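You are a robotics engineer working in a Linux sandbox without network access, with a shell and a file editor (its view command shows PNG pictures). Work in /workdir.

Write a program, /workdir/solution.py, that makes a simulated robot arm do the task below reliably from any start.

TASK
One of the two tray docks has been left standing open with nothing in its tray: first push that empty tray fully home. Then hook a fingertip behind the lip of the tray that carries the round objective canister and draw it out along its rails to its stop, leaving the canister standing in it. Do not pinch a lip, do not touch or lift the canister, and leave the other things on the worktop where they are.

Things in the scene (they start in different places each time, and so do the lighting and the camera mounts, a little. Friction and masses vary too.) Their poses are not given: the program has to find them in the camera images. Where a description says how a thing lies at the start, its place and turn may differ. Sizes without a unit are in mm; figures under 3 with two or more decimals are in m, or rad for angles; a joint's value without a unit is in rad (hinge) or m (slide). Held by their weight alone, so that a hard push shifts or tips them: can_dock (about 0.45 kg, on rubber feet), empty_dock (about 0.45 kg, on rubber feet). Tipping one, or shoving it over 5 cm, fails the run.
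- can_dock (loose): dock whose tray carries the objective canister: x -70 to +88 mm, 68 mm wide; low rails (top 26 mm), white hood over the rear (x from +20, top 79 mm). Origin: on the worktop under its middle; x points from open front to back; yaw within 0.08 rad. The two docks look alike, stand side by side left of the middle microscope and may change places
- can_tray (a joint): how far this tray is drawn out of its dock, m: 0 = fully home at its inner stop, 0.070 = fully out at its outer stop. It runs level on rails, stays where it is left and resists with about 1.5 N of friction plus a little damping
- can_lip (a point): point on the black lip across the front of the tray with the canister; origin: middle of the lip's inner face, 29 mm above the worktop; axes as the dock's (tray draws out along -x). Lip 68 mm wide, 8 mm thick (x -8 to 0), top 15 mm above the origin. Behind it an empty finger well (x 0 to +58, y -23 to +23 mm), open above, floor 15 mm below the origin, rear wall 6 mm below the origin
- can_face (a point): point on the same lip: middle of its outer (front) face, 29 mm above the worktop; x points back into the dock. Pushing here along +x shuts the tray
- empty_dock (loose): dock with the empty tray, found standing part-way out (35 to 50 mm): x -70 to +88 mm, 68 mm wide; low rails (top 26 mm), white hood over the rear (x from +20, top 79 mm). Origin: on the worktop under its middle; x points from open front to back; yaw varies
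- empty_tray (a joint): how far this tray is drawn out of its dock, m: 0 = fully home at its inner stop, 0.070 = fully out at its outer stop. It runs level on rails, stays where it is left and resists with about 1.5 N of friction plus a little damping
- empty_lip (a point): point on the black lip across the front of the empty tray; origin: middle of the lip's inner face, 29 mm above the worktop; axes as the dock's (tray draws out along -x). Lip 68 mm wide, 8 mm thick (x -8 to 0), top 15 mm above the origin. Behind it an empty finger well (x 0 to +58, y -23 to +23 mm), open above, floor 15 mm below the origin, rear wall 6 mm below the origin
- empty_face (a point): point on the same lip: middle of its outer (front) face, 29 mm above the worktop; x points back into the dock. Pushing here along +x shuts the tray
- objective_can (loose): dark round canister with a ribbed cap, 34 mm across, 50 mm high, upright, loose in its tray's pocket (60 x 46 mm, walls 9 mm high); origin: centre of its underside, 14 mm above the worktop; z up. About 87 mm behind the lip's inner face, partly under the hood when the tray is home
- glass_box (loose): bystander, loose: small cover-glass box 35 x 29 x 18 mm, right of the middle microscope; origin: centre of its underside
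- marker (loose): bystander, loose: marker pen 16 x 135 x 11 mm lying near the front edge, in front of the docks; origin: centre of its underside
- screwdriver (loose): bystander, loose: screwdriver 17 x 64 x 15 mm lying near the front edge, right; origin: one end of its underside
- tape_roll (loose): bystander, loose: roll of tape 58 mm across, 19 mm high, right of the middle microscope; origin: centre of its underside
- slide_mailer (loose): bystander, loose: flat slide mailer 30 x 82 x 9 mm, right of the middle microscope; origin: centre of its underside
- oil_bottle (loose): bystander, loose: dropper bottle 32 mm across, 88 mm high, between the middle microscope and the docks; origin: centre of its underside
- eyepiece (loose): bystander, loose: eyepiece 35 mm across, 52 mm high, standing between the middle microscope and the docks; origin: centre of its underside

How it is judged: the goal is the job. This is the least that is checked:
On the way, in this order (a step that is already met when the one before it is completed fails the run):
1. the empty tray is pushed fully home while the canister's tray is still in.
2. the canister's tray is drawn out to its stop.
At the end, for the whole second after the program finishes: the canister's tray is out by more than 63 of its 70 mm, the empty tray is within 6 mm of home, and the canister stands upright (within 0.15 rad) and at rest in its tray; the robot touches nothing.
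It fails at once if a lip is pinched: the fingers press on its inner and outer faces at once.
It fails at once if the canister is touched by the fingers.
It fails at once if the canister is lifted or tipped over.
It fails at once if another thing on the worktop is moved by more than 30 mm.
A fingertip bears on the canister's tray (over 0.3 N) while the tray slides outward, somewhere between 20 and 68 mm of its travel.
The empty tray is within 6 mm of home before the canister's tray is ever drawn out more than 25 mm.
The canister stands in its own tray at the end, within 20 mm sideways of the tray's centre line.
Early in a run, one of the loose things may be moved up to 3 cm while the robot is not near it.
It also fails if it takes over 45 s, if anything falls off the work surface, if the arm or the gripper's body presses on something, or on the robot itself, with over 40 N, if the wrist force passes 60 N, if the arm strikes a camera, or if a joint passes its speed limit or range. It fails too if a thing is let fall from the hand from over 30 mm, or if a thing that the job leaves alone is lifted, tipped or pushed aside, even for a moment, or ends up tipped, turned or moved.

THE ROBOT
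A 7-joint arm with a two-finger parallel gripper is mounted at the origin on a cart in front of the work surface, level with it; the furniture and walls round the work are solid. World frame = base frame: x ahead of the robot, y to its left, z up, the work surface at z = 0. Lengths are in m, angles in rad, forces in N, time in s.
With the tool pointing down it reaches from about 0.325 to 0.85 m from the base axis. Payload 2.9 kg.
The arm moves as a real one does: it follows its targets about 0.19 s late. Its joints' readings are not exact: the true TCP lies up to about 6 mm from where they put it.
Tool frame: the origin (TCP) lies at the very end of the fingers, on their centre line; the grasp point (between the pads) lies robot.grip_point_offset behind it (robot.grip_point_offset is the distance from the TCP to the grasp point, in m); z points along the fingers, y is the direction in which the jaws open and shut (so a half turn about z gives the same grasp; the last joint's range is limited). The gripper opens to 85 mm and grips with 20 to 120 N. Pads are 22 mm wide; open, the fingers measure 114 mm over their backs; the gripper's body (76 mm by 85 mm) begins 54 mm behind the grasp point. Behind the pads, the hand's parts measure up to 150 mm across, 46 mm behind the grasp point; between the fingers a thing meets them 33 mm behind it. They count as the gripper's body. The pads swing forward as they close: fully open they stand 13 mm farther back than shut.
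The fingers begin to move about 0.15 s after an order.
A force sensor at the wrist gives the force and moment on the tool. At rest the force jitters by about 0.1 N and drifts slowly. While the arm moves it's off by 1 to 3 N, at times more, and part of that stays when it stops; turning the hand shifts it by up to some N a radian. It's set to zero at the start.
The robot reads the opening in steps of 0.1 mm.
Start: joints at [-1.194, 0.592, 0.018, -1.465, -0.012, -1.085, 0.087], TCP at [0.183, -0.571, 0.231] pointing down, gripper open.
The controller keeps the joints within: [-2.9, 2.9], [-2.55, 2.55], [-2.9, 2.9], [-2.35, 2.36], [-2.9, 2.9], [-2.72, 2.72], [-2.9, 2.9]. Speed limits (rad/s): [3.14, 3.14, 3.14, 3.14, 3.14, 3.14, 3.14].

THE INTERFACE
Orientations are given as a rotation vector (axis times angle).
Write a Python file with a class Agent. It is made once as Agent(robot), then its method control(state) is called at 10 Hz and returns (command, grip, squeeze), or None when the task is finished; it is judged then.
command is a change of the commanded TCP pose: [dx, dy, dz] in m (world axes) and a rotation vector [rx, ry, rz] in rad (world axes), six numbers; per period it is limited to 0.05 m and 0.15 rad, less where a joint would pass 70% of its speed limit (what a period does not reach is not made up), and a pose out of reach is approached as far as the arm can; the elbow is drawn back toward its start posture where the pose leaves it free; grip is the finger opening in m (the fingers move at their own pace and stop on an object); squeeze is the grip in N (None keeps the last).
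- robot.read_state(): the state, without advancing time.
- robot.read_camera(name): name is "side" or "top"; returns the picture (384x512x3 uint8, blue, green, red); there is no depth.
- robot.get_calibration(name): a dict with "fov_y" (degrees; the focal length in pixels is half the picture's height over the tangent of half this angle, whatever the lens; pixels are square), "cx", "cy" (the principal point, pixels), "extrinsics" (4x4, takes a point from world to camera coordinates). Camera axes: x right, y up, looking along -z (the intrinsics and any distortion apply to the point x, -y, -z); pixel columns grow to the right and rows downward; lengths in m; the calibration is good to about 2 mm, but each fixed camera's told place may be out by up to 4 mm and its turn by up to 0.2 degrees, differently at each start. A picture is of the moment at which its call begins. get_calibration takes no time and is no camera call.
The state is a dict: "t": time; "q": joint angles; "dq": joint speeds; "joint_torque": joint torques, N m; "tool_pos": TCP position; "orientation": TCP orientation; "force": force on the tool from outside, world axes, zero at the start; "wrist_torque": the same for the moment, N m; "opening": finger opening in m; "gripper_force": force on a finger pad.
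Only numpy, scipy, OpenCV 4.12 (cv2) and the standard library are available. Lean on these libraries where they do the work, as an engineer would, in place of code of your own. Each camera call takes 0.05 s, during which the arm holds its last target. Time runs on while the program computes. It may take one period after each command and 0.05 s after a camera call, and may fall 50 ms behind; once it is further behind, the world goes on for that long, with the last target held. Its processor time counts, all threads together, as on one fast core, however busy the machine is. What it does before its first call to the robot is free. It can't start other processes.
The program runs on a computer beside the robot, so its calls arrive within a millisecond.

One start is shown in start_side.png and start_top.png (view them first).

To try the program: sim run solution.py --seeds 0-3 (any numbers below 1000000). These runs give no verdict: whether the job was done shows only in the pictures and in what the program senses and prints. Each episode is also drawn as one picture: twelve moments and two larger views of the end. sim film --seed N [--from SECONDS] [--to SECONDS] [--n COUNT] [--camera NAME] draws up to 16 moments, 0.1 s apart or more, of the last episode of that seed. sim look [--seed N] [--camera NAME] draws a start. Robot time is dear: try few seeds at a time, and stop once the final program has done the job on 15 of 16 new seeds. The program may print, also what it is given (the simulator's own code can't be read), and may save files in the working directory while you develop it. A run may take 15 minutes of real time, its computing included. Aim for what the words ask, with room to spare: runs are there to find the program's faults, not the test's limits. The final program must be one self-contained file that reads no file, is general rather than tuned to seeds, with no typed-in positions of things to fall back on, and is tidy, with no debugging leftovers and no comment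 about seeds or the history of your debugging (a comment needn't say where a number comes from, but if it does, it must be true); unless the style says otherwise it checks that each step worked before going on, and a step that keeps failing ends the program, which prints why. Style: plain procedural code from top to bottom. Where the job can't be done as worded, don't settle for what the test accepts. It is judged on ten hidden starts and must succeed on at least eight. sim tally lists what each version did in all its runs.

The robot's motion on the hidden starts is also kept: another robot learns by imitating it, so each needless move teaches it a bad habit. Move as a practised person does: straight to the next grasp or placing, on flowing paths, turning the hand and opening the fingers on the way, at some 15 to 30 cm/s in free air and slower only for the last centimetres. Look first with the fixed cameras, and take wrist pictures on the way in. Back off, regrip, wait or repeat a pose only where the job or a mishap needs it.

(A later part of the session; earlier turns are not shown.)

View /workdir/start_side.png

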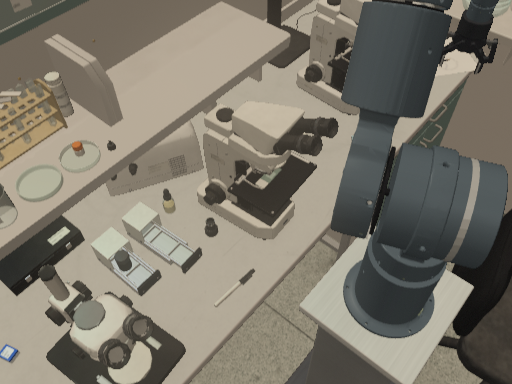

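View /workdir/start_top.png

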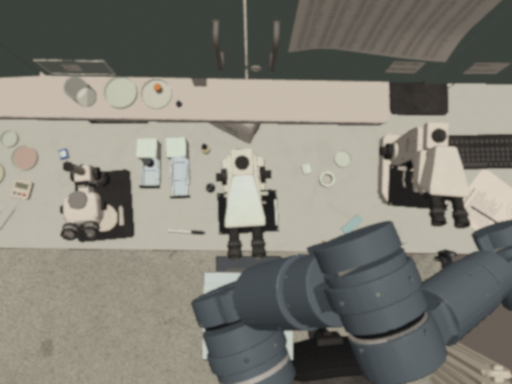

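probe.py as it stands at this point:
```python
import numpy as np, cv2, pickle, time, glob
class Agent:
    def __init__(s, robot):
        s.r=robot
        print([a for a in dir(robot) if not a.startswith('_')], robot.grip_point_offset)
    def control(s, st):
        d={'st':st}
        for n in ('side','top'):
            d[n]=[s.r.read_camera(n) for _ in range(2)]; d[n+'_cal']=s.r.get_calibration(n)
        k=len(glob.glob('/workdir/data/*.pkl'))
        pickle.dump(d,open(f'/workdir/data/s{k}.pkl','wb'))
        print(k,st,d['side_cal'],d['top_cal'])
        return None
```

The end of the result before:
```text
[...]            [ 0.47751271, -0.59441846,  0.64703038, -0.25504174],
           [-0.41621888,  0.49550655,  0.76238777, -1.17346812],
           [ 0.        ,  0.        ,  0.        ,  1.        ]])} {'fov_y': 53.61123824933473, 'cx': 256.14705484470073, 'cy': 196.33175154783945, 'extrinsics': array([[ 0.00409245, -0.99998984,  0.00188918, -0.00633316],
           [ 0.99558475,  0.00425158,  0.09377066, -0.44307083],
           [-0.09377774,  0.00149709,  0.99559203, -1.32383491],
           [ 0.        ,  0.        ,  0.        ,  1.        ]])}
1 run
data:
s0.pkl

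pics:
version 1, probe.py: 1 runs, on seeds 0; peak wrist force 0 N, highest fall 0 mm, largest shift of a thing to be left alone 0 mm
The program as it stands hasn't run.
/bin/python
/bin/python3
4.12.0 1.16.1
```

```bash
cd /workdir; sim run probe.py --seeds 1-7 | grep -v '^  ' ; ls data pics; cat > view.py <<'E'
import pickle,cv2,numpy as np,sys
def proj(cal,P):
    E=cal['extrinsics'];c=P@E[:3,:3].T+E[:3,3];f=192/np.tan(np.radians(cal['fov_y'])/2)
    return np.stack([cal['cx']+f*c[...,0]/-c[...,2],cal['cy']-f*c[...,1]/-c[...,2]],-1)
if __name__=='__main__':
  rows=[]
  for k in range(8):
    d=pickle.load(open(f'data/s{k}.pkl','rb'))
    r=[]
    for n in('side','top'):
        cal=d[n+'_cal'];E=cal['extrinsics'];print(k,n,np.round(-E[:3,:3].T@E[:3,3],3),round(cal['fov_y'],1), d['st']['tool_pos'])
        u,v=proj(cal,np.array([.56,.31,.03])).astype(int)
        h=75 if n=='side' else 50
        r.append(cv2.resize(d[n][0][v-h:v+h,u-h:u+h],(450,450),interpolation=cv2.INTER_CUBIC))
    rows.append(np.vstack(r))
  cv2.imwrite('a.png',np.hstack(rows[:4]));cv2.imwrite('b.png',np.hstack(rows[4:]))
E
python view.py
```

View /workdir/a.png

View /workdir/b.png

```text
seed 1: ran (1.5 s)
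seed 2: ran (1.5 s)
seed 3: ran (1.5 s)
seed 4: ran (1.5 s)
seed 5: ran (1.5 s)
seed 6: ran (1.5 s)
seed 7: ran (1.5 s)
7 run
data:
s0.pkl
s1.pkl
s2.pkl
s3.pkl
s4.pkl
s5.pkl
s6.pkl
s7.pkl

pics:
0 side [-0.131  0.623  1.063] 43.2 [ 0.18413188 -0.57101344  0.23090701]
0 top [ 0.317 -0.002  1.36 ] 53.6 [ 0.18413188 -0.57101344  0.23090701]
1 side [-0.109  0.622  1.081] 43.2 [ 0.18413658 -0.57101658  0.23090493]
1 top [ 0.304 -0.02   1.383] 53.6 [ 0.18413658 -0.57101658  0.23090493]
2 side [-0.131  0.619  1.077] 43.2 [ 0.18413374 -0.57101404  0.23090495]
2 top [ 0.319 -0.021  1.379] 53.6 [ 0.18413374 -0.57101404  0.23090495]
3 side [-0.113  0.628  1.086] 43.2 [ 0.18413168 -0.5710141   0.23090368]
3 top [ 0.319 -0.014  1.357] 53.6 [ 0.18413168 -0.5710141   0.23090368]
4 side [-0.123  0.63   1.087] 43.2 [ 0.18413445 -0.57101616  0.23090565]
4 top [ 0.321 -0.014  1.354] 53.6 [ 0.18413445 -0.57101616  0.23090565]
5 side [-0.1    0.619  1.07 ] 43.2 [ 0.18413201 -0.57100979  0.23090512]
5 top [ 0.293 -0.014  1.385] 53.6 [ 0.18413201 -0.57100979  0.23090512]
6 side [-0.129  0.603  1.055] 43.2 [ 0.18412787 -0.57100996  0.23090188]
6 top [ 0.32  -0.003  1.352] 53.6 [ 0.18412787 -0.57100996  0.23090188]
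7 side [-0.127  0.615  1.087] 43.2 [ 0.18412839 -0.57101824  0.23090763]
7 top [ 0.302 -0.033  1.381] 53.6 [ 0.18412839 -0.57101824  0.23090763]
```

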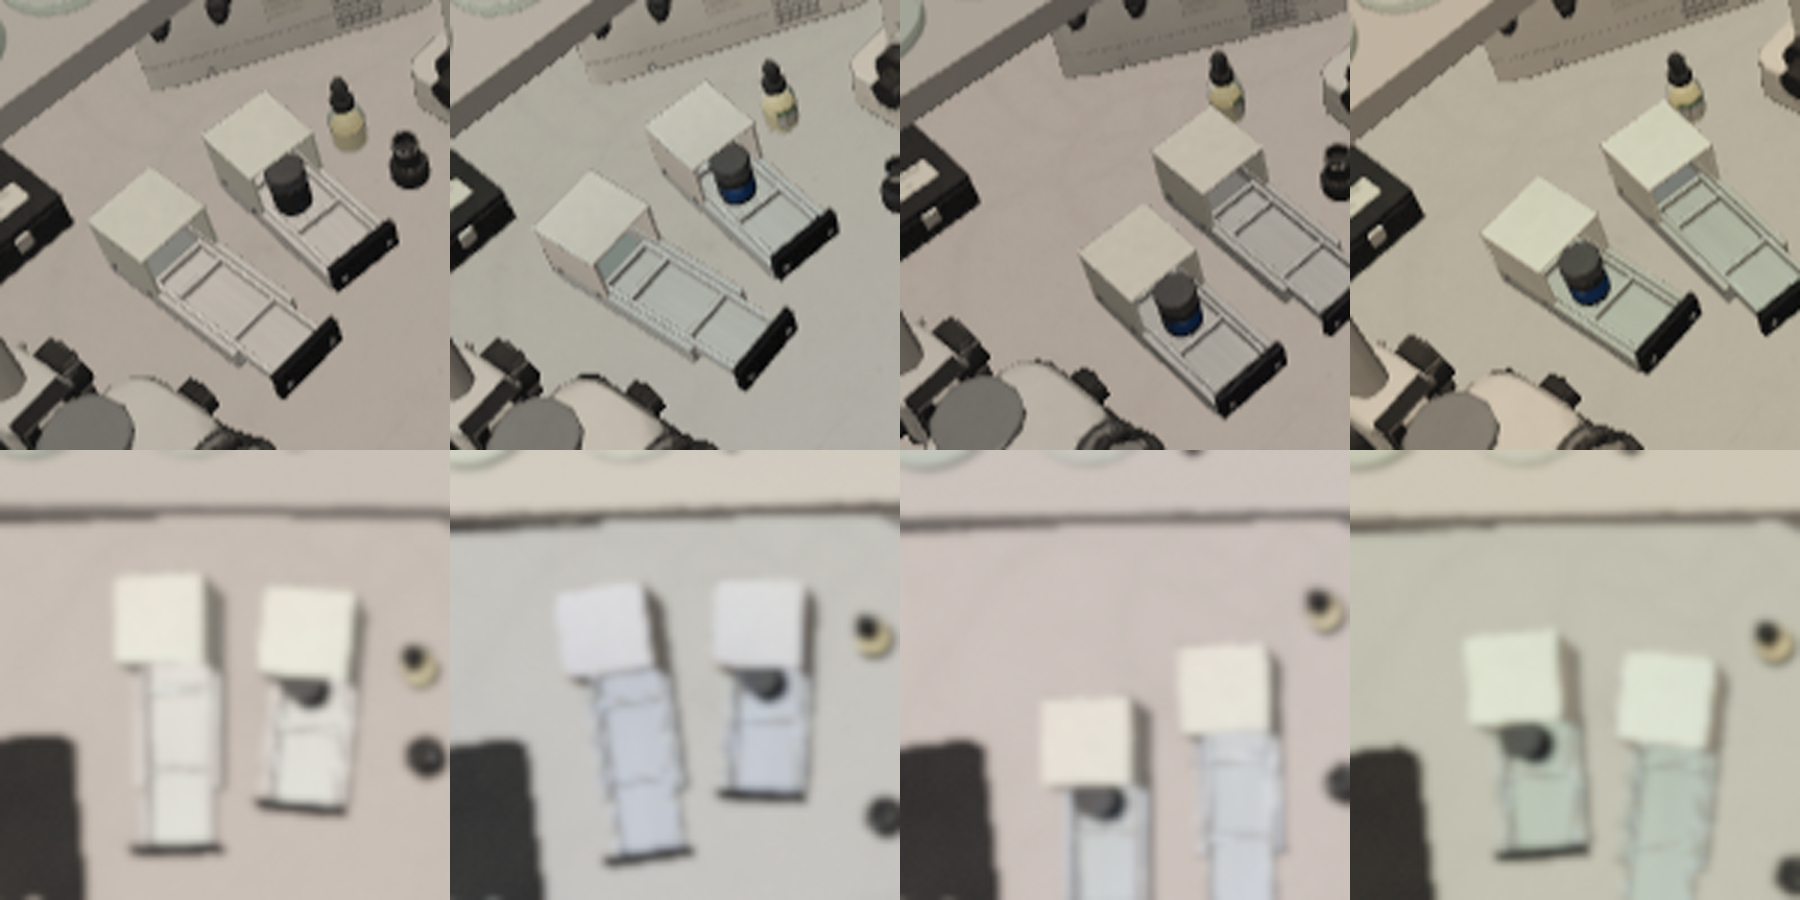

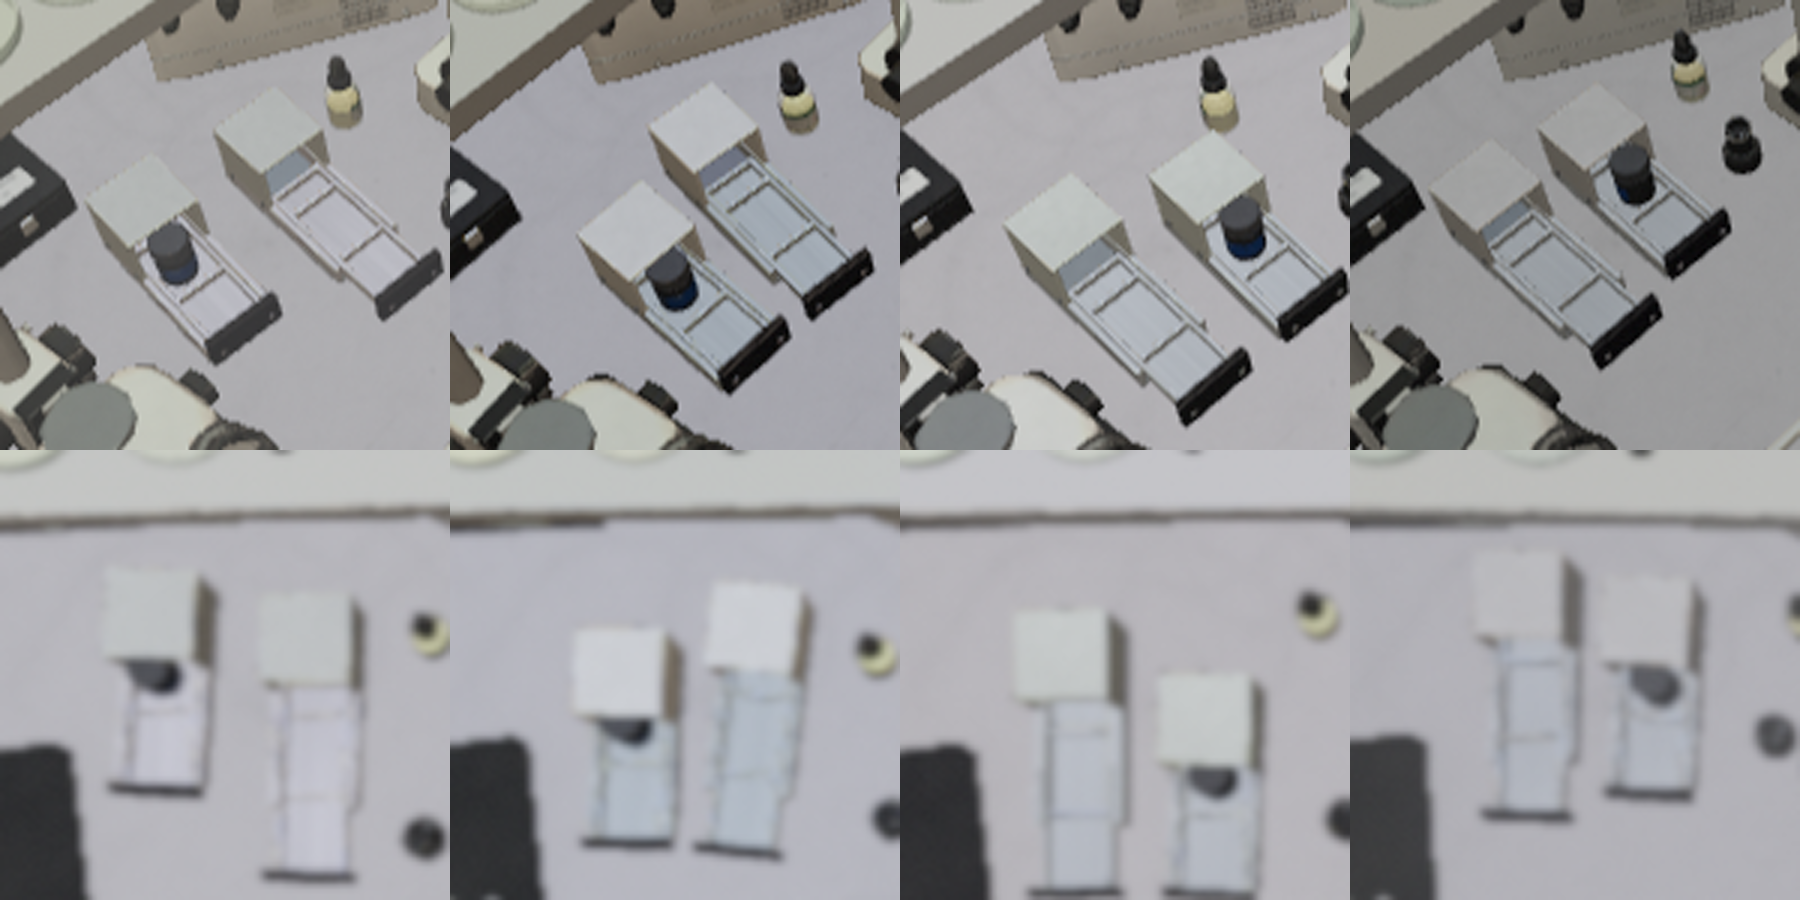

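```bash
cd /workdir; python -c "
import pickle,cv2,numpy as np
d=pickle.load(open('data/s0.pkl','rb'))
for n in ('side','top'):
    cv2.imwrite(n+'3.png',cv2.resize(d[n][0],None,fx=3,fy=3,interpolation=cv2.INTER_CUBIC))
    print(np.std(d[n][0].astype(float)-d[n][1])/1.414)
d=pickle.load(open('data/s1.pkl','rb'))
cv2.imwrite('z.png',cv2.resize(d['side'][0][190:320,80:220],None,fx=9,fy=9,interpolation=cv2.INTER_CUBIC))
"; sim look --seed 0 --camera xx
```

View /workdir/side3.png

View /workdir/top3.png

View /workdir/z.png

```text
0.697373399766657
0.5285705136792469
refused: cameras: side, top
```

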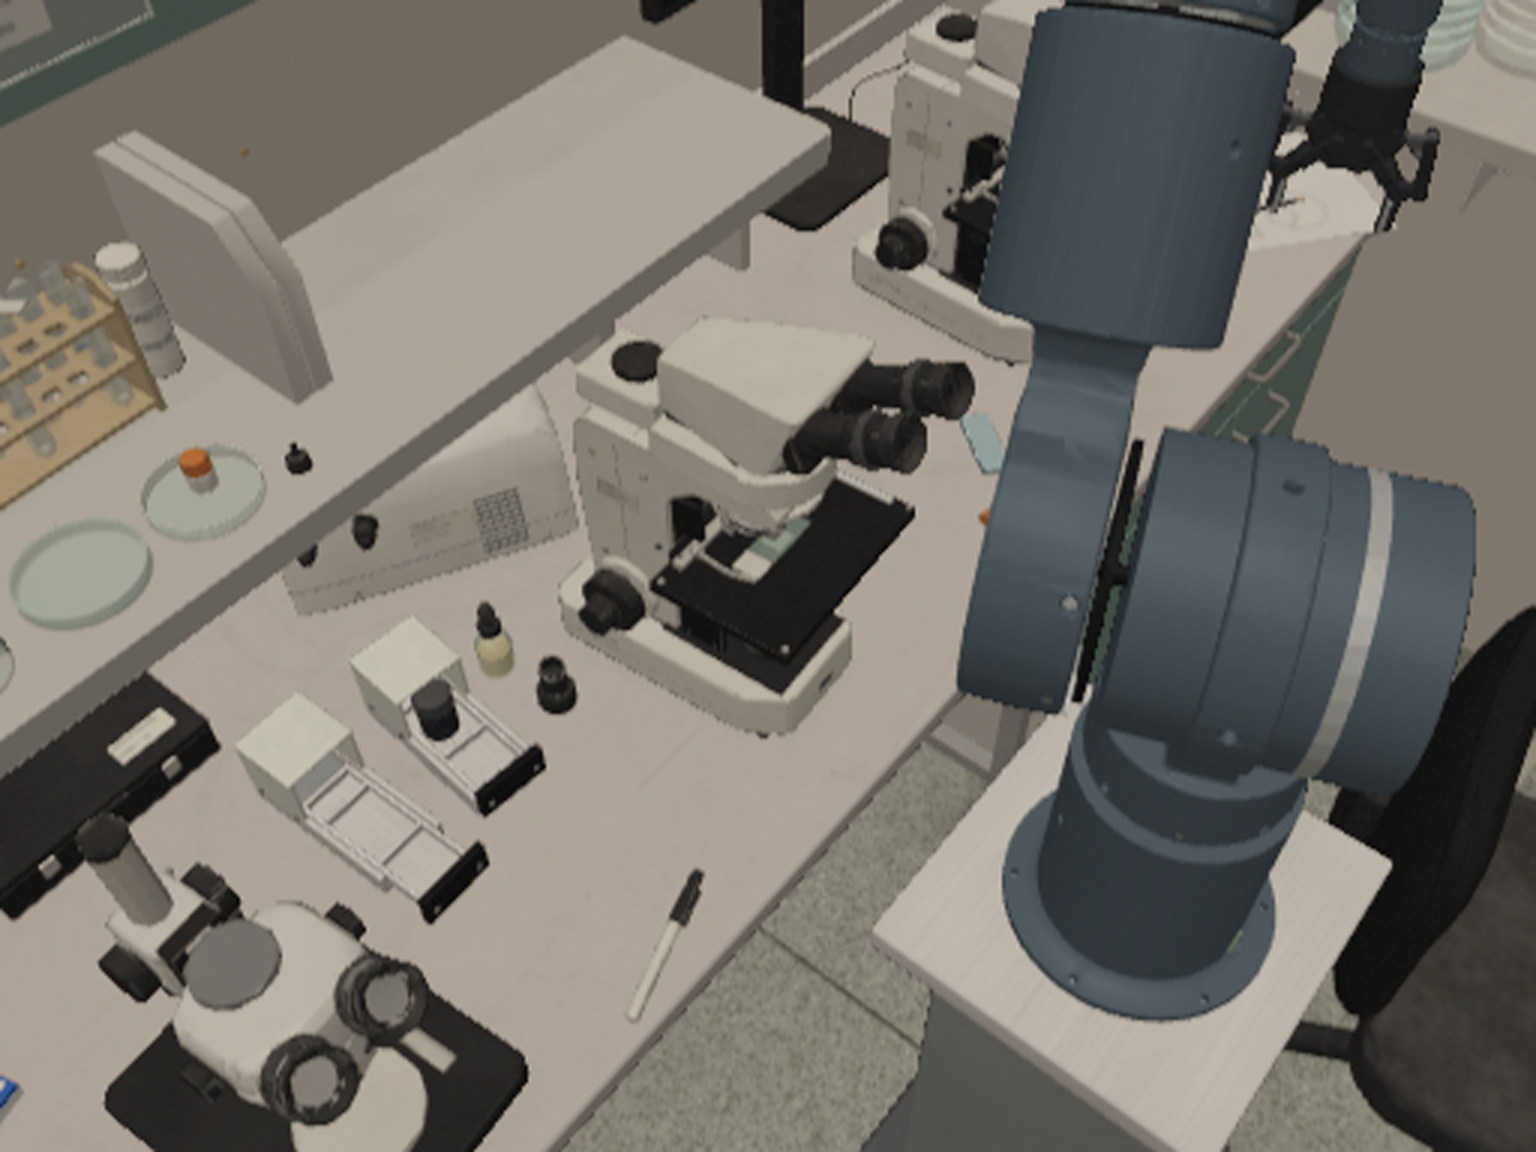

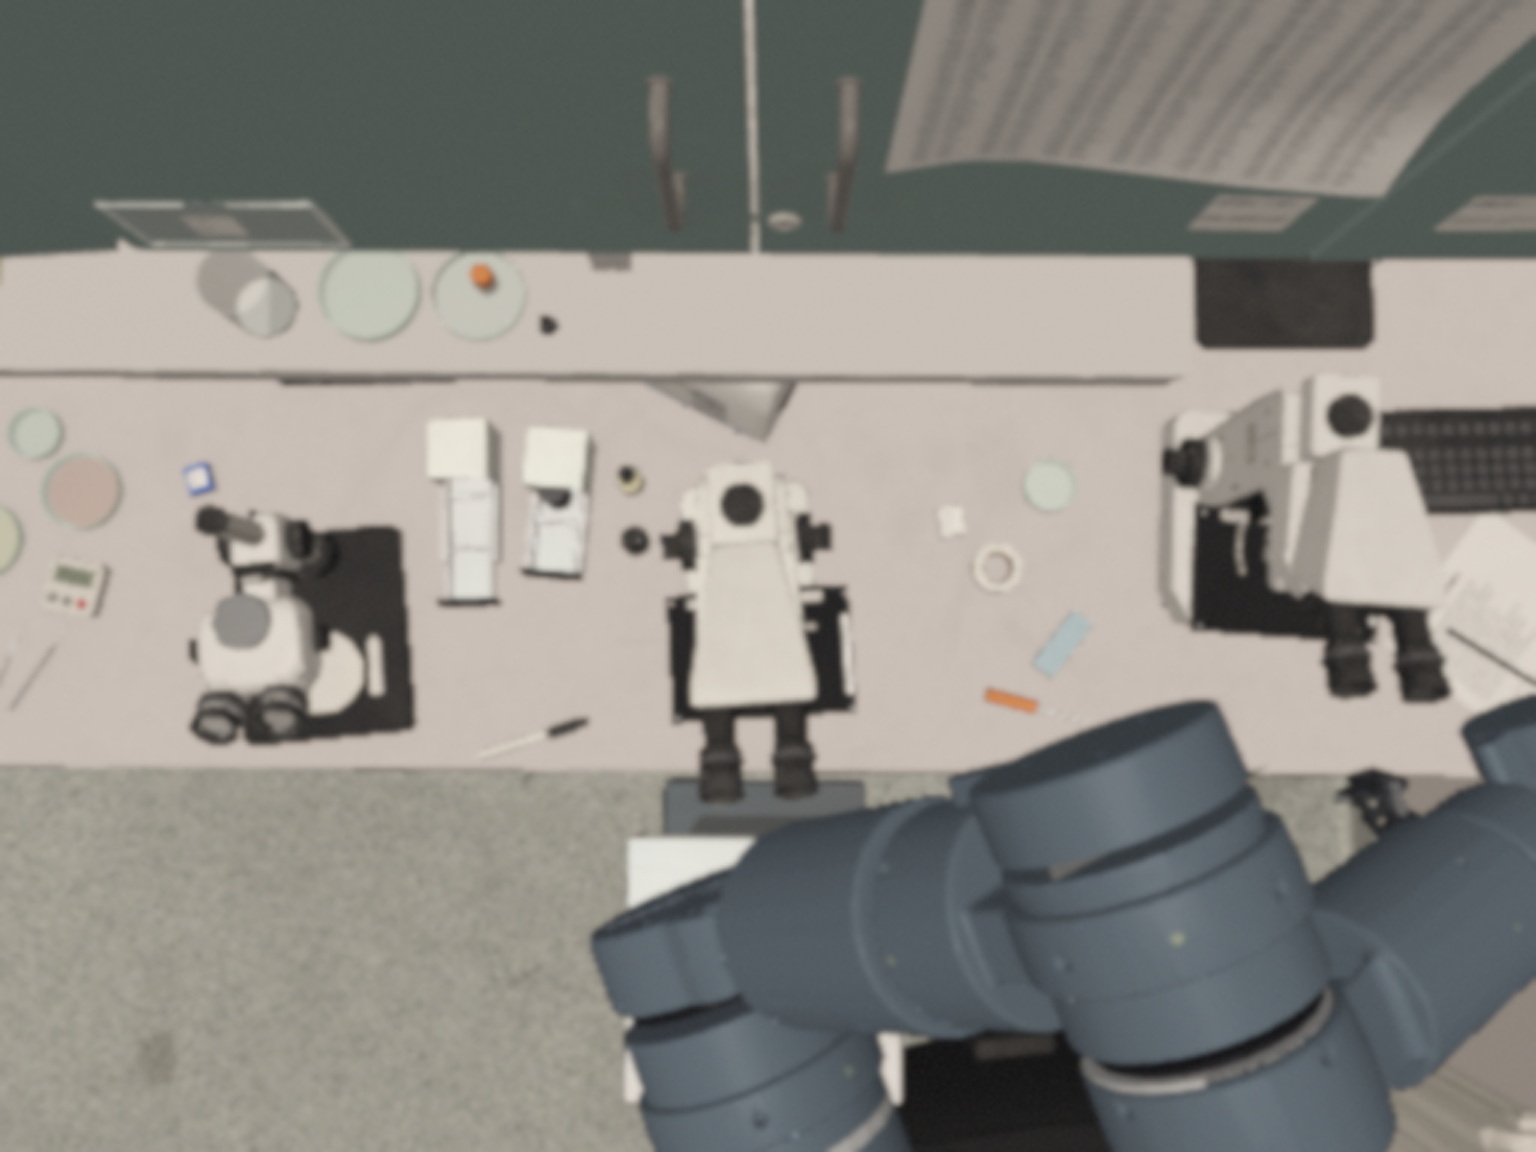

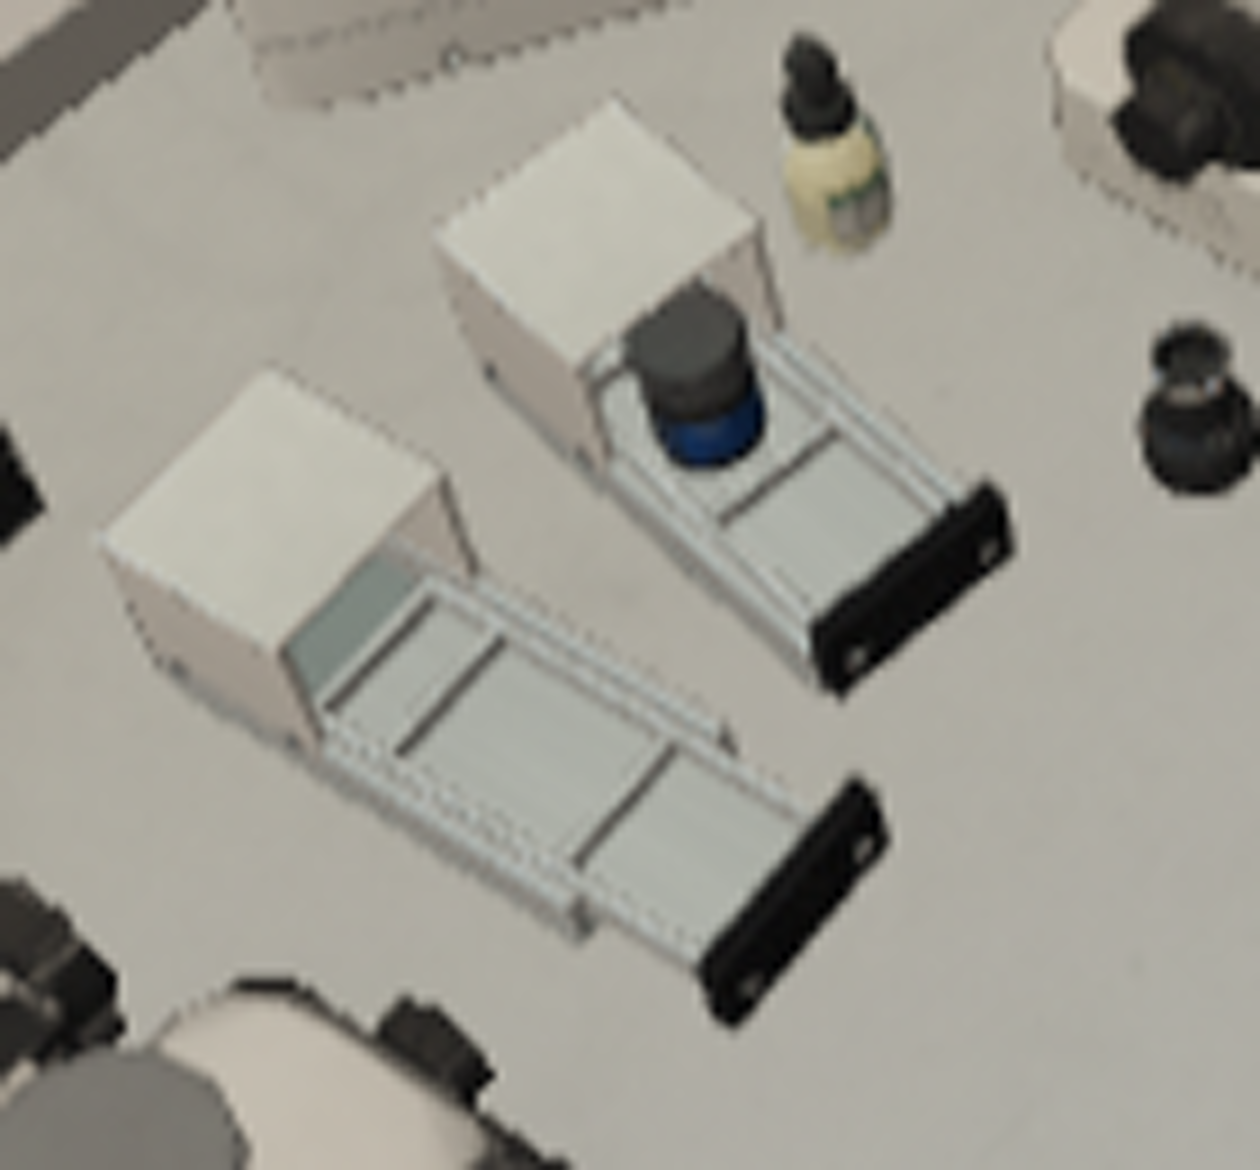

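```bash
cd /workdir; cat > tri.py <<'E'
import pickle,numpy as np
from view import proj
from scipy.optimize import least_squares
d=pickle.load(open('data/s0.pkl','rb'))
def tri(n,a,b):
    a=(np.array(a)+.5)/3-.5;b=(np.array(b)+.5)/3-.5
    r=least_squares(lambda P:np.r_[proj(d['side_cal'],P)-a,proj(d['top_cal'],P)-b],[.5,0,0]);print(n,r.x.round(3),r.fun.round(1))
tri('eyeL',(908,445),(720,795));tri('eyeR',(958,390),(797,792))
tri('headFR',(872,342),(815,697));tri('headFL',(785,425),(692,703));tri('cap',(637,360),(742,503))
tri('stageFL',(787,657),(675,720));tri('knob',(595,615),(668,545))
tri('st eyeR',(388,995),(281,718));tri('st eyeL',(316,1083),(215,725));tri('st top',(233,962),(241,620));tri('st col',(103,835),(210,520))
tri('st knob',(345,918),(322,635));tri('st base',(527,1072),(412,727));tri('st knob2',(205,882),(297,540))
tri('shelf blk',(298,460),(548,324));tri('hood',(297,694),(488,419));tri('hood',(411,618),(588,430));tri('bottle',(486,607),(626,472))
tri('lipL',(420,902),(440,601));tri('lipR',(482,843),(498,601));tri('marker',(633,1017),(480,755));tri('marker',(698,873),(587,722))
tri('grip',(1385,228),(1400,830))
E
python tri.py
```

```text
eyeL [0.233 0.036 0.384] [-0.6 -0.   0.4  0.6]
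eyeR [ 0.237 -0.028  0.384] [-0.3 -0.   0.2  0.3]
headFR [ 0.318 -0.043  0.373] [ 0.3  0.  -0.2 -0.3]
headFL [0.313 0.063 0.374] [ 0.4  0.  -0.3 -0.4]
cap [0.497 0.021 0.302] [-0.5 -0.   0.4  0.5]
stageFL [0.29  0.092 0.161] [-0.8 -0.   0.6  0.9]
knob [0.488 0.11  0.076] [-0.3 -0.   0.3  0.3]
st eyeR [0.293 0.48  0.217] [-0.4 -0.1  0.5  0.6]
st eyeL [0.285 0.544 0.218] [-0.8 -0.1  0.9  1. ]
st top [0.39  0.526 0.21 ] [-0.8 -0.1  0.9  1. ]
st col [0.482 0.532 0.274] [-0.7 -0.1  0.8  0.8]
st knob [0.376 0.456 0.179] [-0.9 -0.1  0.9  1. ]
st base [ 0.278  0.418 -0.006] [-0.6 -0.1  0.6  0.7]
st knob2 [0.48  0.495 0.163] [-0.1 -0.   0.1  0.1]
shelf blk [0.694 0.222 0.225] [-0.5 -0.1  0.4  0.5]
hood [0.636 0.322 0.059] [-0.3 -0.1  0.3  0.3]
hood [0.624 0.206 0.058] [-0.4 -0.1  0.4  0.4]
bottle [0.573 0.16  0.069] [-0.3 -0.   0.2  0.3]
lipL [0.427 0.381 0.027] [-0.3 -0.   0.3  0.4]
lipR [0.427 0.313 0.026] [-0.3 -0.   0.2  0.3]
marker [ 0.245  0.336 -0.006] [-0.6 -0.   0.6  0.7]
marker [ 0.286  0.211 -0.006] [-0.2 -0.   0.2  0.3]
grip [ 0.164 -0.656  0.186] [-7.8  0.7  3.8  7.1]
```

```bash
cd /workdir; cat > rect.py <<'E'
import pickle,cv2,numpy as np
from view import proj
def rect(img,cal,z,x0=.2,x1=.7,y0=.05,y1=.5,r=.001):
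    X,Y=np.meshgrid(np.arange(x1,x0,-r),np.arange(y1,y0,-r),indexing='ij')
    uv=proj(cal,np.stack([X,Y,X*0+z],-1)).astype('f4')
    return cv2.remap(img,uv[...,0],uv[...,1],cv2.INTER_CUBIC)
rows=[]
for k in range(8):
    d=pickle.load(open(f'data/s{k}.pkl','rb'))
    a=rect(d['top'][0],d['top_cal'],.044);b=rect(d['side'][0],d['side_cal'],.044)
    g=lambda i:cv2.cvtColor(i,6)
    rows.append(np.dstack([g(a),g(b),g(b)]))
cv2.imwrite('a.png',np.vstack([np.hstack(rows[:4]),np.hstack(rows[4:])]))
E
python rect.py
```

View /workdir/a.png

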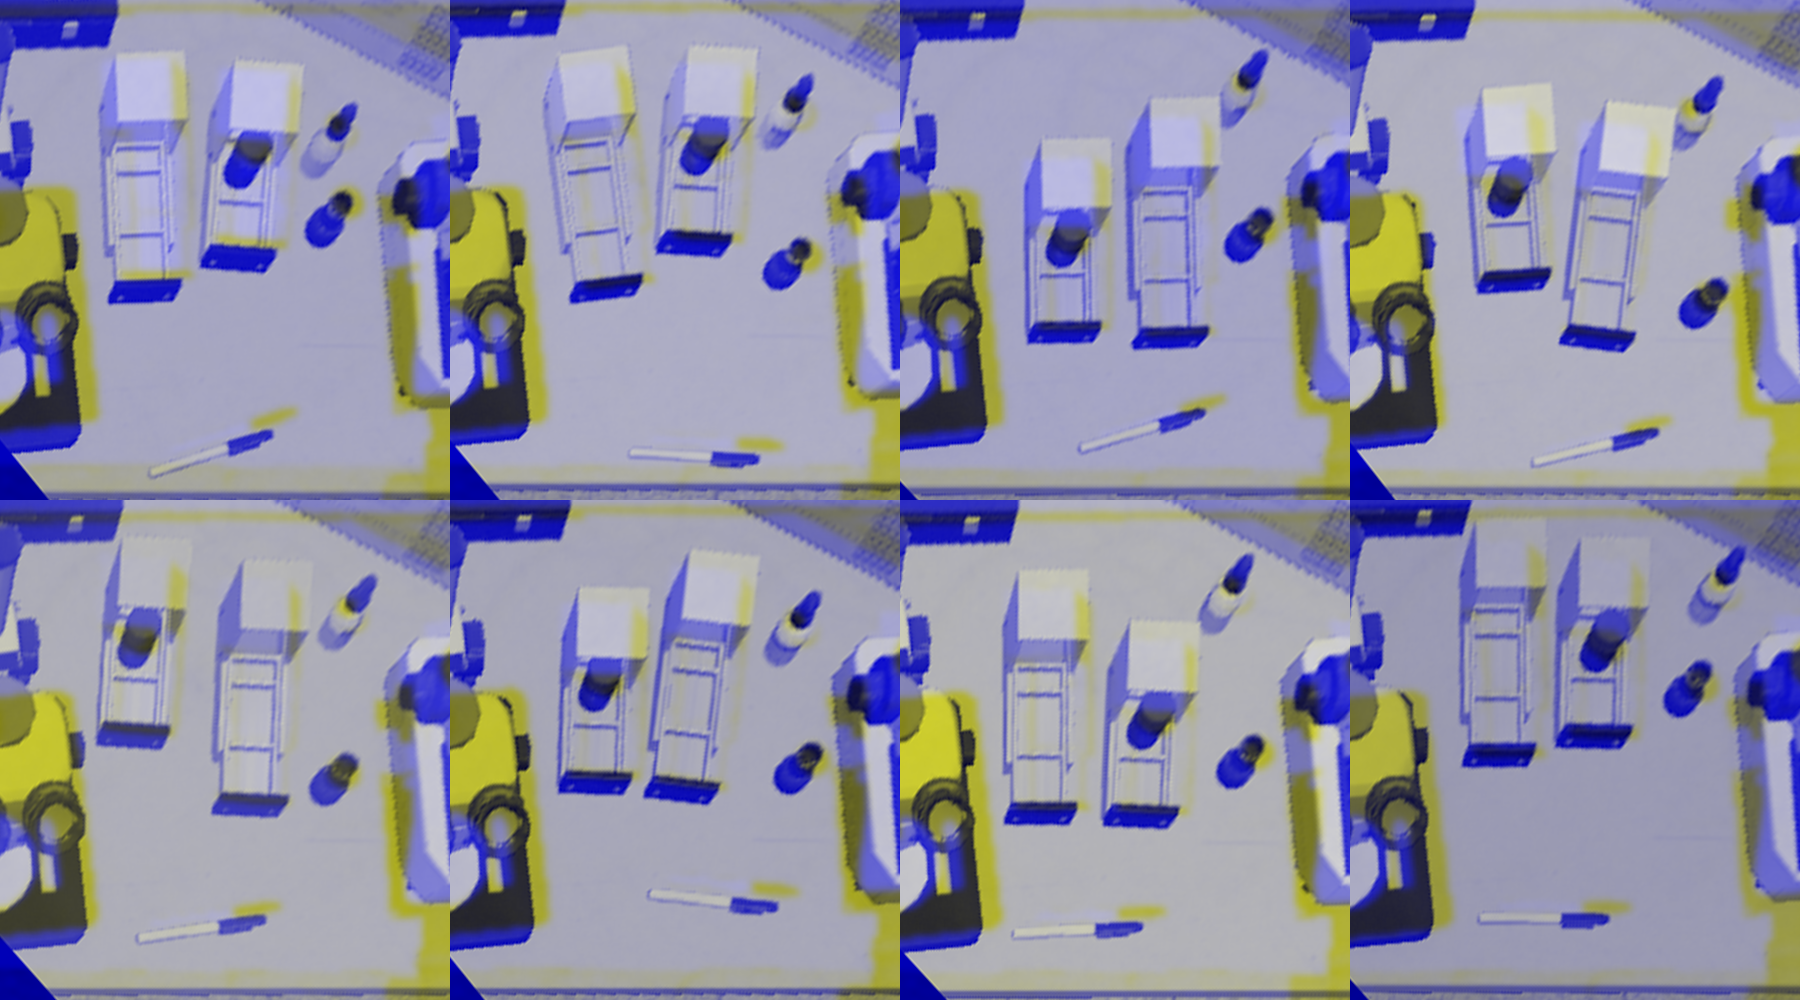

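```bash
cd /workdir; cat > vis.py <<'E'
import cv2
import numpy as np
from scipy.optimize import least_squares
from scipy.special import expit
cv2.setNumThreads(1)
G=dict(lipb=.012,home=.090,hw=.034,hl=.068,tw=.026,rw=.034,front=0.)
BLUR={'side':.35,'top':.6}
def project(cal, points):
    ext = np.asarray(cal["extrinsics"])
    p = points @ ext[:3, :3].T + ext[:3, 3]
    f = 192 / np.tan(np.radians(cal["fov_y"]) / 2)
    return np.stack([cal["cx"] - f * p[..., 0] / p[..., 2], cal["cy"] + f * p[..., 1] / p[..., 2]], -1)
def to_world(pose, local):
    c, s = np.cos(pose[2]), np.sin(pose[2])
    return np.asarray(local) @ np.array([[c, s, 0], [-s, c, 0], [0, 0, 1]]) + [pose[0], pose[1], 0]
def box(xs,ys,zs): return np.array([[x,y,z] for x in xs for y in ys for z in zs])
def parts(out,can,G=G):
    h0=out+G['home'];h1=h0+G['hl'];w=G['hw'];r=G['rw'];t=G['tw']
    P=[box((out+G['front'],h1),(-r,r),(.002,.026)),
       box((out+G['front'],h1),(-r,r),(.026,)),
       box((0,h0),(-t,t),(.023,)),
       box((.058,),(-.023,.023),(.014,.023))]
    P+=[box((h0,h1),(-w,w),(.026,.079)), box((h0,),(-w,w),(.026,.079))]
    if can:
        a=np.arange(8)*np.pi/4
        P.append(np.array([[.087+.0175*np.cos(b),.0175*np.sin(b),z] for b in a for z in (.014,.064)]))
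    P+=[box((h0,h1),(-w,w),(.079,)), box((-.008,0),(-.034,.034),(G['lipb'],.044))]
    return P
def layers(cal,pose,can,pix,blur,G=G):
    free=np.ones(len(pix),'f4');W=[]
    for part in parts(pose[3],can,G)[::-1]:
        uv=project(cal,to_world(pose,part)).astype('f4')
        h=cv2.convexHull(uv)[:,0];e=np.roll(h,-1,0)-h
        n=np.stack([-e[:,1],e[:,0]],1)/(np.linalg.norm(e,axis=1)[:,None]+1e-6)
        d=n@pix.T-(n*h).sum(1)[:,None]
        c=expit(d.min(0)/blur)
        W.append(free*c);free=free*(1-c)
    return np.stack(W+[free],1)
def pixels(cal,pose,margin=4):
    m=np.zeros((384,512),'u1')
    for part in parts(pose[3],False):
        cv2.fillConvexPoly(m,cv2.convexHull(project(cal,to_world(pose,part)).round().astype('i4')),1)
    m=cv2.dilate(m,np.ones((2*margin+1,)*2,'u1'))
    return cv2.findNonZero(m)[:,0]
def resid(cal,pose,can,pix,val,blur,G=G,full=False):
    W=layers(cal,pose,can,pix,blur,G).astype(float)
    col=np.linalg.solve(W.T@W+1e-3*np.eye(W.shape[1]),W.T@val)
    return W@col if full else (W@col-val).ravel()
def fit(img,cal,name,pose,can):
    p=pixels(cal,pose);val=img[p[:,1],p[:,0]].mean(1);pix=p.astype('f4')
    sc=np.array([.001,.001,.01,.001])
    r=least_squares(lambda x:resid(cal,pose+(x-100)*sc,can,pix,val,BLUR[name]),np.full(4,100.),diff_step=2e-3,loss='soft_l1',f_scale=8,xtol=3e-4,max_nfev=20)
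    return pose+(r.x-100)*sc,np.sqrt(np.mean(r.fun**2))
def plan(img,cal,z,r=.002):
    X,Y=np.meshgrid(np.arange(.25,.66,r),np.arange(.08,.5,r),indexing='ij')
    uv=project(cal,np.stack([X,Y,X*0+z],-1)).astype('f4')
    return cv2.remap(cv2.cvtColor(img,6),uv[...,0],uv[...,1],cv2.INTER_LINEAR).astype('f4'),X,Y
def find_lips(img,cal,name):
    g,X,Y=plan(img,cal,.04 if name=='top' else .028)
    g/=np.median(g)
    u,v=np.meshgrid(*[np.arange(-24,25)*.002]*2,indexing='ij');half=.005 if name=='top' else .011
    S=[];yaws=np.arange(-.3,.31,.1)
    for a in yaws:
        x=u*np.cos(a)+v*np.sin(a);y=-u*np.sin(a)+v*np.cos(a)
        bar=(abs(x)<half)&(abs(y)<.034);ring=(abs(x)<half+.012)&(abs(y)<.046)&~bar
        S.append(cv2.filter2D(g,-1,(ring/ring.sum()-bar/bar.sum()).astype('f4')))
    S=np.array(S);b=S.max(0);out=[]
    for _ in range(4):
        i=np.unravel_index(b.argmax(),b.shape)
        out.append((X[i]+.004,Y[i],yaws[S[:,i[0],i[1]].argmax()],b[i]))
        b[np.hypot(X-X[i],Y-Y[i])<.06]=0
    return np.array(out)
if __name__=='__main__':
    import pickle,time
    np.set_printoptions(precision=4,suppress=True,linewidth=150)
    for k in range(8):
        d=pickle.load(open(f'data/s{k}.pkl','rb'))
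        for n in ('side','top'):
            t=time.time();L=find_lips(d[n][0],d[n+'_cal'],n);print(k,n,L.ravel().round(3),round(time.time()-t,3))
E
OMP_NUM_THREADS=1 python vis.py
```

```text
0 side [ 0.422  0.352  0.     0.764  0.454  0.258 -0.1    0.722  0.548  0.498  0.     0.464  0.548  0.24   0.3    0.322] 0.033
0 top [ 0.43   0.344  0.     0.359  0.462  0.248 -0.1    0.345  0.304  0.08   0.     0.34   0.288  0.222  0.3    0.296] 0.029
1 side [0.424 0.34  0.1   0.747 0.47  0.252 0.    0.729 0.55  0.498 0.    0.415 0.28  0.45  0.2   0.371] 0.029
1 top [ 0.306  0.08   0.     0.365  0.468  0.242 -0.1    0.359  0.424  0.332  0.1    0.354  0.288  0.436  0.2    0.271] 0.027
2 side [ 0.38   0.332  0.     0.71   0.374  0.226  0.     0.706  0.554  0.498 -0.1    0.446  0.276  0.446  0.1    0.384] 0.027
2 top [ 0.3    0.082 -0.3    0.297  0.372  0.222  0.     0.294  0.3    0.198  0.3    0.291  0.378  0.328  0.     0.289] 0.027
3 side [ 0.374  0.248 -0.1    0.735  0.432  0.334  0.1    0.714  0.548  0.496  0.1    0.41   0.276  0.444  0.1    0.373] 0.029
3 top [ 0.296  0.08   0.     0.408  0.43   0.334  0.1    0.356  0.408  0.122 -0.1    0.334  0.28   0.2    0.3    0.295] 0.031
4 side [ 0.408  0.246  0.     0.565  0.478  0.364 -0.1    0.561  0.55   0.496  0.1    0.348  0.276  0.442  0.2    0.295] 0.029
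4 top [ 0.296  0.08   0.     0.42   0.476  0.364 -0.1    0.358  0.406  0.248 -0.1    0.31   0.296  0.24   0.1    0.301] 0.029
5 side [ 0.422  0.264 -0.1    0.738  0.43   0.352  0.     0.725  0.548  0.498  0.     0.493  0.276  0.448  0.1    0.382] 0.031
5 top [ 0.304  0.08   0.     0.363  0.43   0.346  0.     0.343  0.422  0.258 -0.1    0.313  0.524  0.358 -0.3    0.297] 0.028
6 side [0.4   0.356 0.    0.733 0.396 0.256 0.    0.703 0.552 0.498 0.    0.43  0.274 0.448 0.1   0.369] 0.032
6 top [ 0.398  0.348  0.     0.329  0.292  0.258  0.     0.312  0.298  0.082 -0.3    0.3    0.396  0.248 -0.1    0.298] 0.029
7 side [0.458 0.348 0.    0.765 0.476 0.252 0.    0.709 0.554 0.498 0.    0.489 0.278 0.45  0.1   0.388] 0.026
7 top [0.472 0.246 0.    0.322 0.452 0.342 0.    0.316 0.302 0.08  0.    0.292 0.298 0.242 0.    0.276] 0.025
```

```bash
cd /workdir; cat > t1.py <<'E'
from vis import *
import pickle,time
np.set_printoptions(precision=1,suppress=True,linewidth=150)
ims=[];allf=[]
for k in range(8):
    d=pickle.load(open(f'data/s{k}.pkl','rb'));img=d['side'][0];cal=d['side_cal']
    show={n:cv2.cvtColor(d[n][0],6) for n in('side','top')}
    for L in find_lips(img,cal,'side')[:2]:
        t=time.time()
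        uv=project(cal,to_world(L,[[.080,0,.045]]))[0].round().astype(int)
        dark=img[uv[1]-2:uv[1]+3,uv[0]-2:uv[0]+3].mean()/np.median(img);can=dark<.6
        pose=np.r_[L[:3],0 if can else .042]
        ps,rs=fit(img,cal,'side',pose,can)
        pt,rt=fit(d['top'][0],d['top_cal'],'top',ps,can)
        print(k,can,round(dark,2),ps*1000,(pt-ps)*1000,round(rs,1),round(rt,1),round(time.time()-t,2))
        for n,p in(('side',ps),('top',pt)):
            px=pixels(d[n+'_cal'],p);val=d[n][0][px[:,1],px[:,0]].mean(1)
            allf.append((k,n,p,can,px,val,d[n+'_cal']))
            show[n][px[:,1],px[:,0]]=np.clip(resid(d[n+'_cal'],p,can,px.astype('f4'),val,BLUR[n],full=True),0,255)
    if k in(1,4):
        ims.append(np.hstack([cv2.resize(a,(450,450),interpolation=cv2.INTER_CUBIC) for a in(cv2.cvtColor(img,6)[190:320,80:210],show['side'][190:320,80:210],cv2.cvtColor(d['top'][0],6)[125:215,120:210],show['top'][125:215,120:210])]))
cv2.imwrite('a.png',np.vstack(ims));pickle.dump(allf,open('fits.pk','wb'))
E
OMP_NUM_THREADS=1 python t1.py
```

View /workdir/a.png

```text
0 False 1.5 [421.5 351.6  37.7  45.2] [ 9.  -3.  -9.1 -0.3] 11.2 7.8 0.1
0 True 0.28 [455.1 256.3 -73.2   0.7] [  9.1  -4.2 -11.8   1. ] 15.4 9.5 0.16
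1 False 1.29 [423.9 340.6 127.3  48. ] [ 0.2 -5.5 -3.3 -0.6] 11.2 8.1 0.14
1 True 0.31 [469.9 250.6 -61.7   1.5] [ 0.2 -6.2 -2.8 -0.5] 11.3 8.7 0.11
2 True 0.53 [379.6 331.6   8.8   2. ] [-1.7 -0.8 -1.7 -0.4] 15.1 7.8 0.09
2 False 1.51 [374.4 224.5  18.8  47.4] [-1.5 -2.4  5.6 -0.6] 14.7 6.4 0.09
3 False 1.38 [ 373.5  247.2 -125.5   43.3] [-2.4  5.1  7.4 -0.3] 14.3 5.2 0.13
3 True 0.46 [431.9 332.3  68.9   1.4] [-2.6  8.  -6.3 -0.5] 12.8 8.6 0.13
4 False 1.59 [407.4 244.7 -45.4  50.8] [-1.5  3.7 -8.8 -2. ] 11.4 6.6 0.15
4 True 0.58 [478.2 363.3 -64.5   1.1] [ -1.1   4.3 -18.1  -0.1] 14.8 10.1 0.1
5 False 1.49 [ 422.2  263.2 -122.5   44.8] [ 1.5 -2.3 -0.8 -1.6] 14.7 7.6 0.1
5 True 0.27 [429.9 351.5 -35.2   1.2] [ 1.8 -1.3 -9.8 -0.8] 16.0 9.1 0.11
6 False 1.53 [399.1 355.8  -2.   49.3] [-0.1 -5.5  0.7 -1.3] 13.3 7.6 0.14
6 True 0.3 [396.2 254.1 -46.5   1.5] [-0.1 -5.   1.7 -1.2] 15.8 6.7 0.1
7 False 1.56 [458.1 347.7   2.9  41.4] [-4.5 -3.1  7.4 -4.7] 15.1 9.2 0.17
7 True 0.27 [477.  250.7 -25.1   2.5] [-4.4 -3.5 15.5 -1.3] 17.4 8.0 0.14
```

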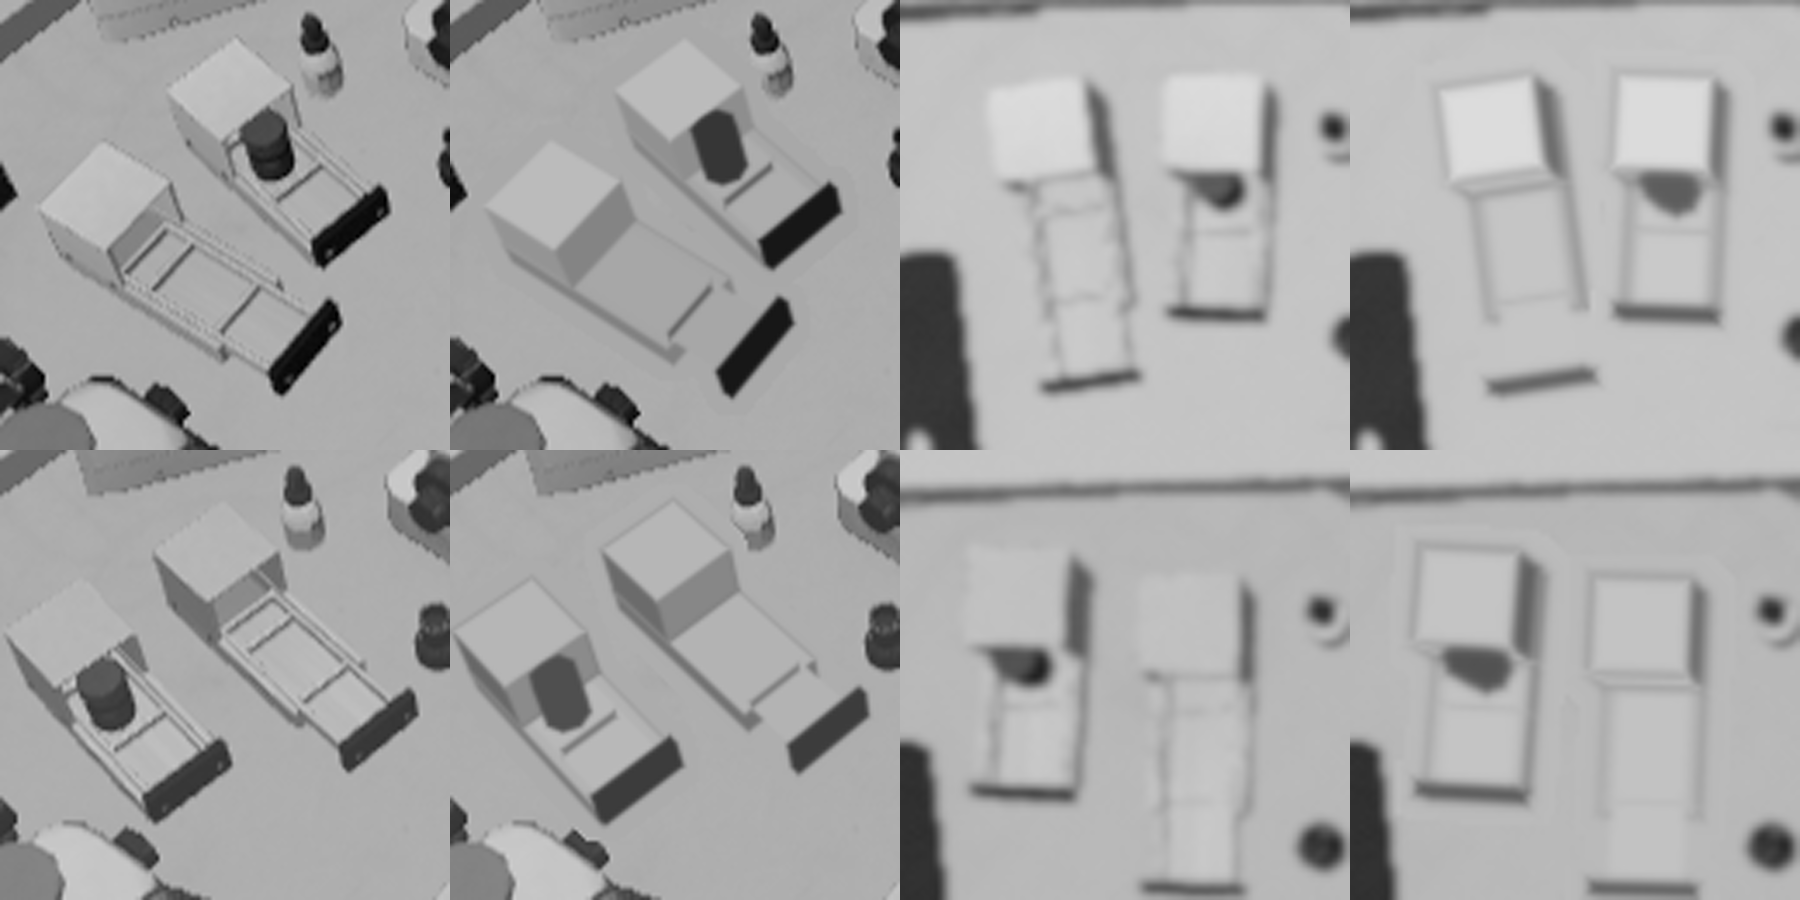

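```bash
cd /workdir; python - <<'E'
s=open('vis.py').read()
s=s.replace("W.append(free*c);free=free*(1-c)","left=np.minimum(free,1-c);W.append(free-left);free=left")
open('vis.py','w').write(s)
E
cat > t2.py <<'E'
from vis import *
import pickle
F=pickle.load(open('fits.pk','rb'))
keys=list(G)
for name in('side','top'):
  FF=[f for f in F if f[1]==name]
  def f(x):
    x=x-100
    g={k:G[k]+x[i]*.001 for i,k in enumerate(keys)};bl=BLUR[name]+x[len(keys)]*.1
    R=[]
    for j,(k,n,p,can,px,val,cal) in enumerate(FF):
        q=p+x[8+4*j:12+4*j]*[.001,.001,.01,.001]
        if can:q[3]=0
        R.append(resid(cal,q,can,px.astype('f4'),val,bl,g))
    return np.concatenate(R)
  r=least_squares(f,np.full(8+4*len(FF),100.),diff_step=1e-3,loss='soft_l1',f_scale=8,max_nfev=15)
  x=r.x-100;print(name,{k:round(G[k]*1000+x[i],1) for i,k in enumerate(keys)},BLUR[name]+x[7]*.1,r.fun.std())
E
OMP_NUM_THREADS=1 python t2.py
```

```text
side {'lipb': np.float64(14.1), 'home': np.float64(92.0), 'hw': np.float64(33.8), 'hl': np.float64(66.5), 'tw': np.float64(25.9), 'rw': np.float64(33.5), 'front': np.float64(2.8)} 0.2677574556283844 13.833751512596749
top {'lipb': np.float64(31.2), 'home': np.float64(91.5), 'hw': np.float64(34.0), 'hl': np.float64(67.3), 'tw': np.float64(20.6), 'rw': np.float64(33.3), 'front': np.float64(2.6)} 0.5343143835134555 6.234424918340945
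```

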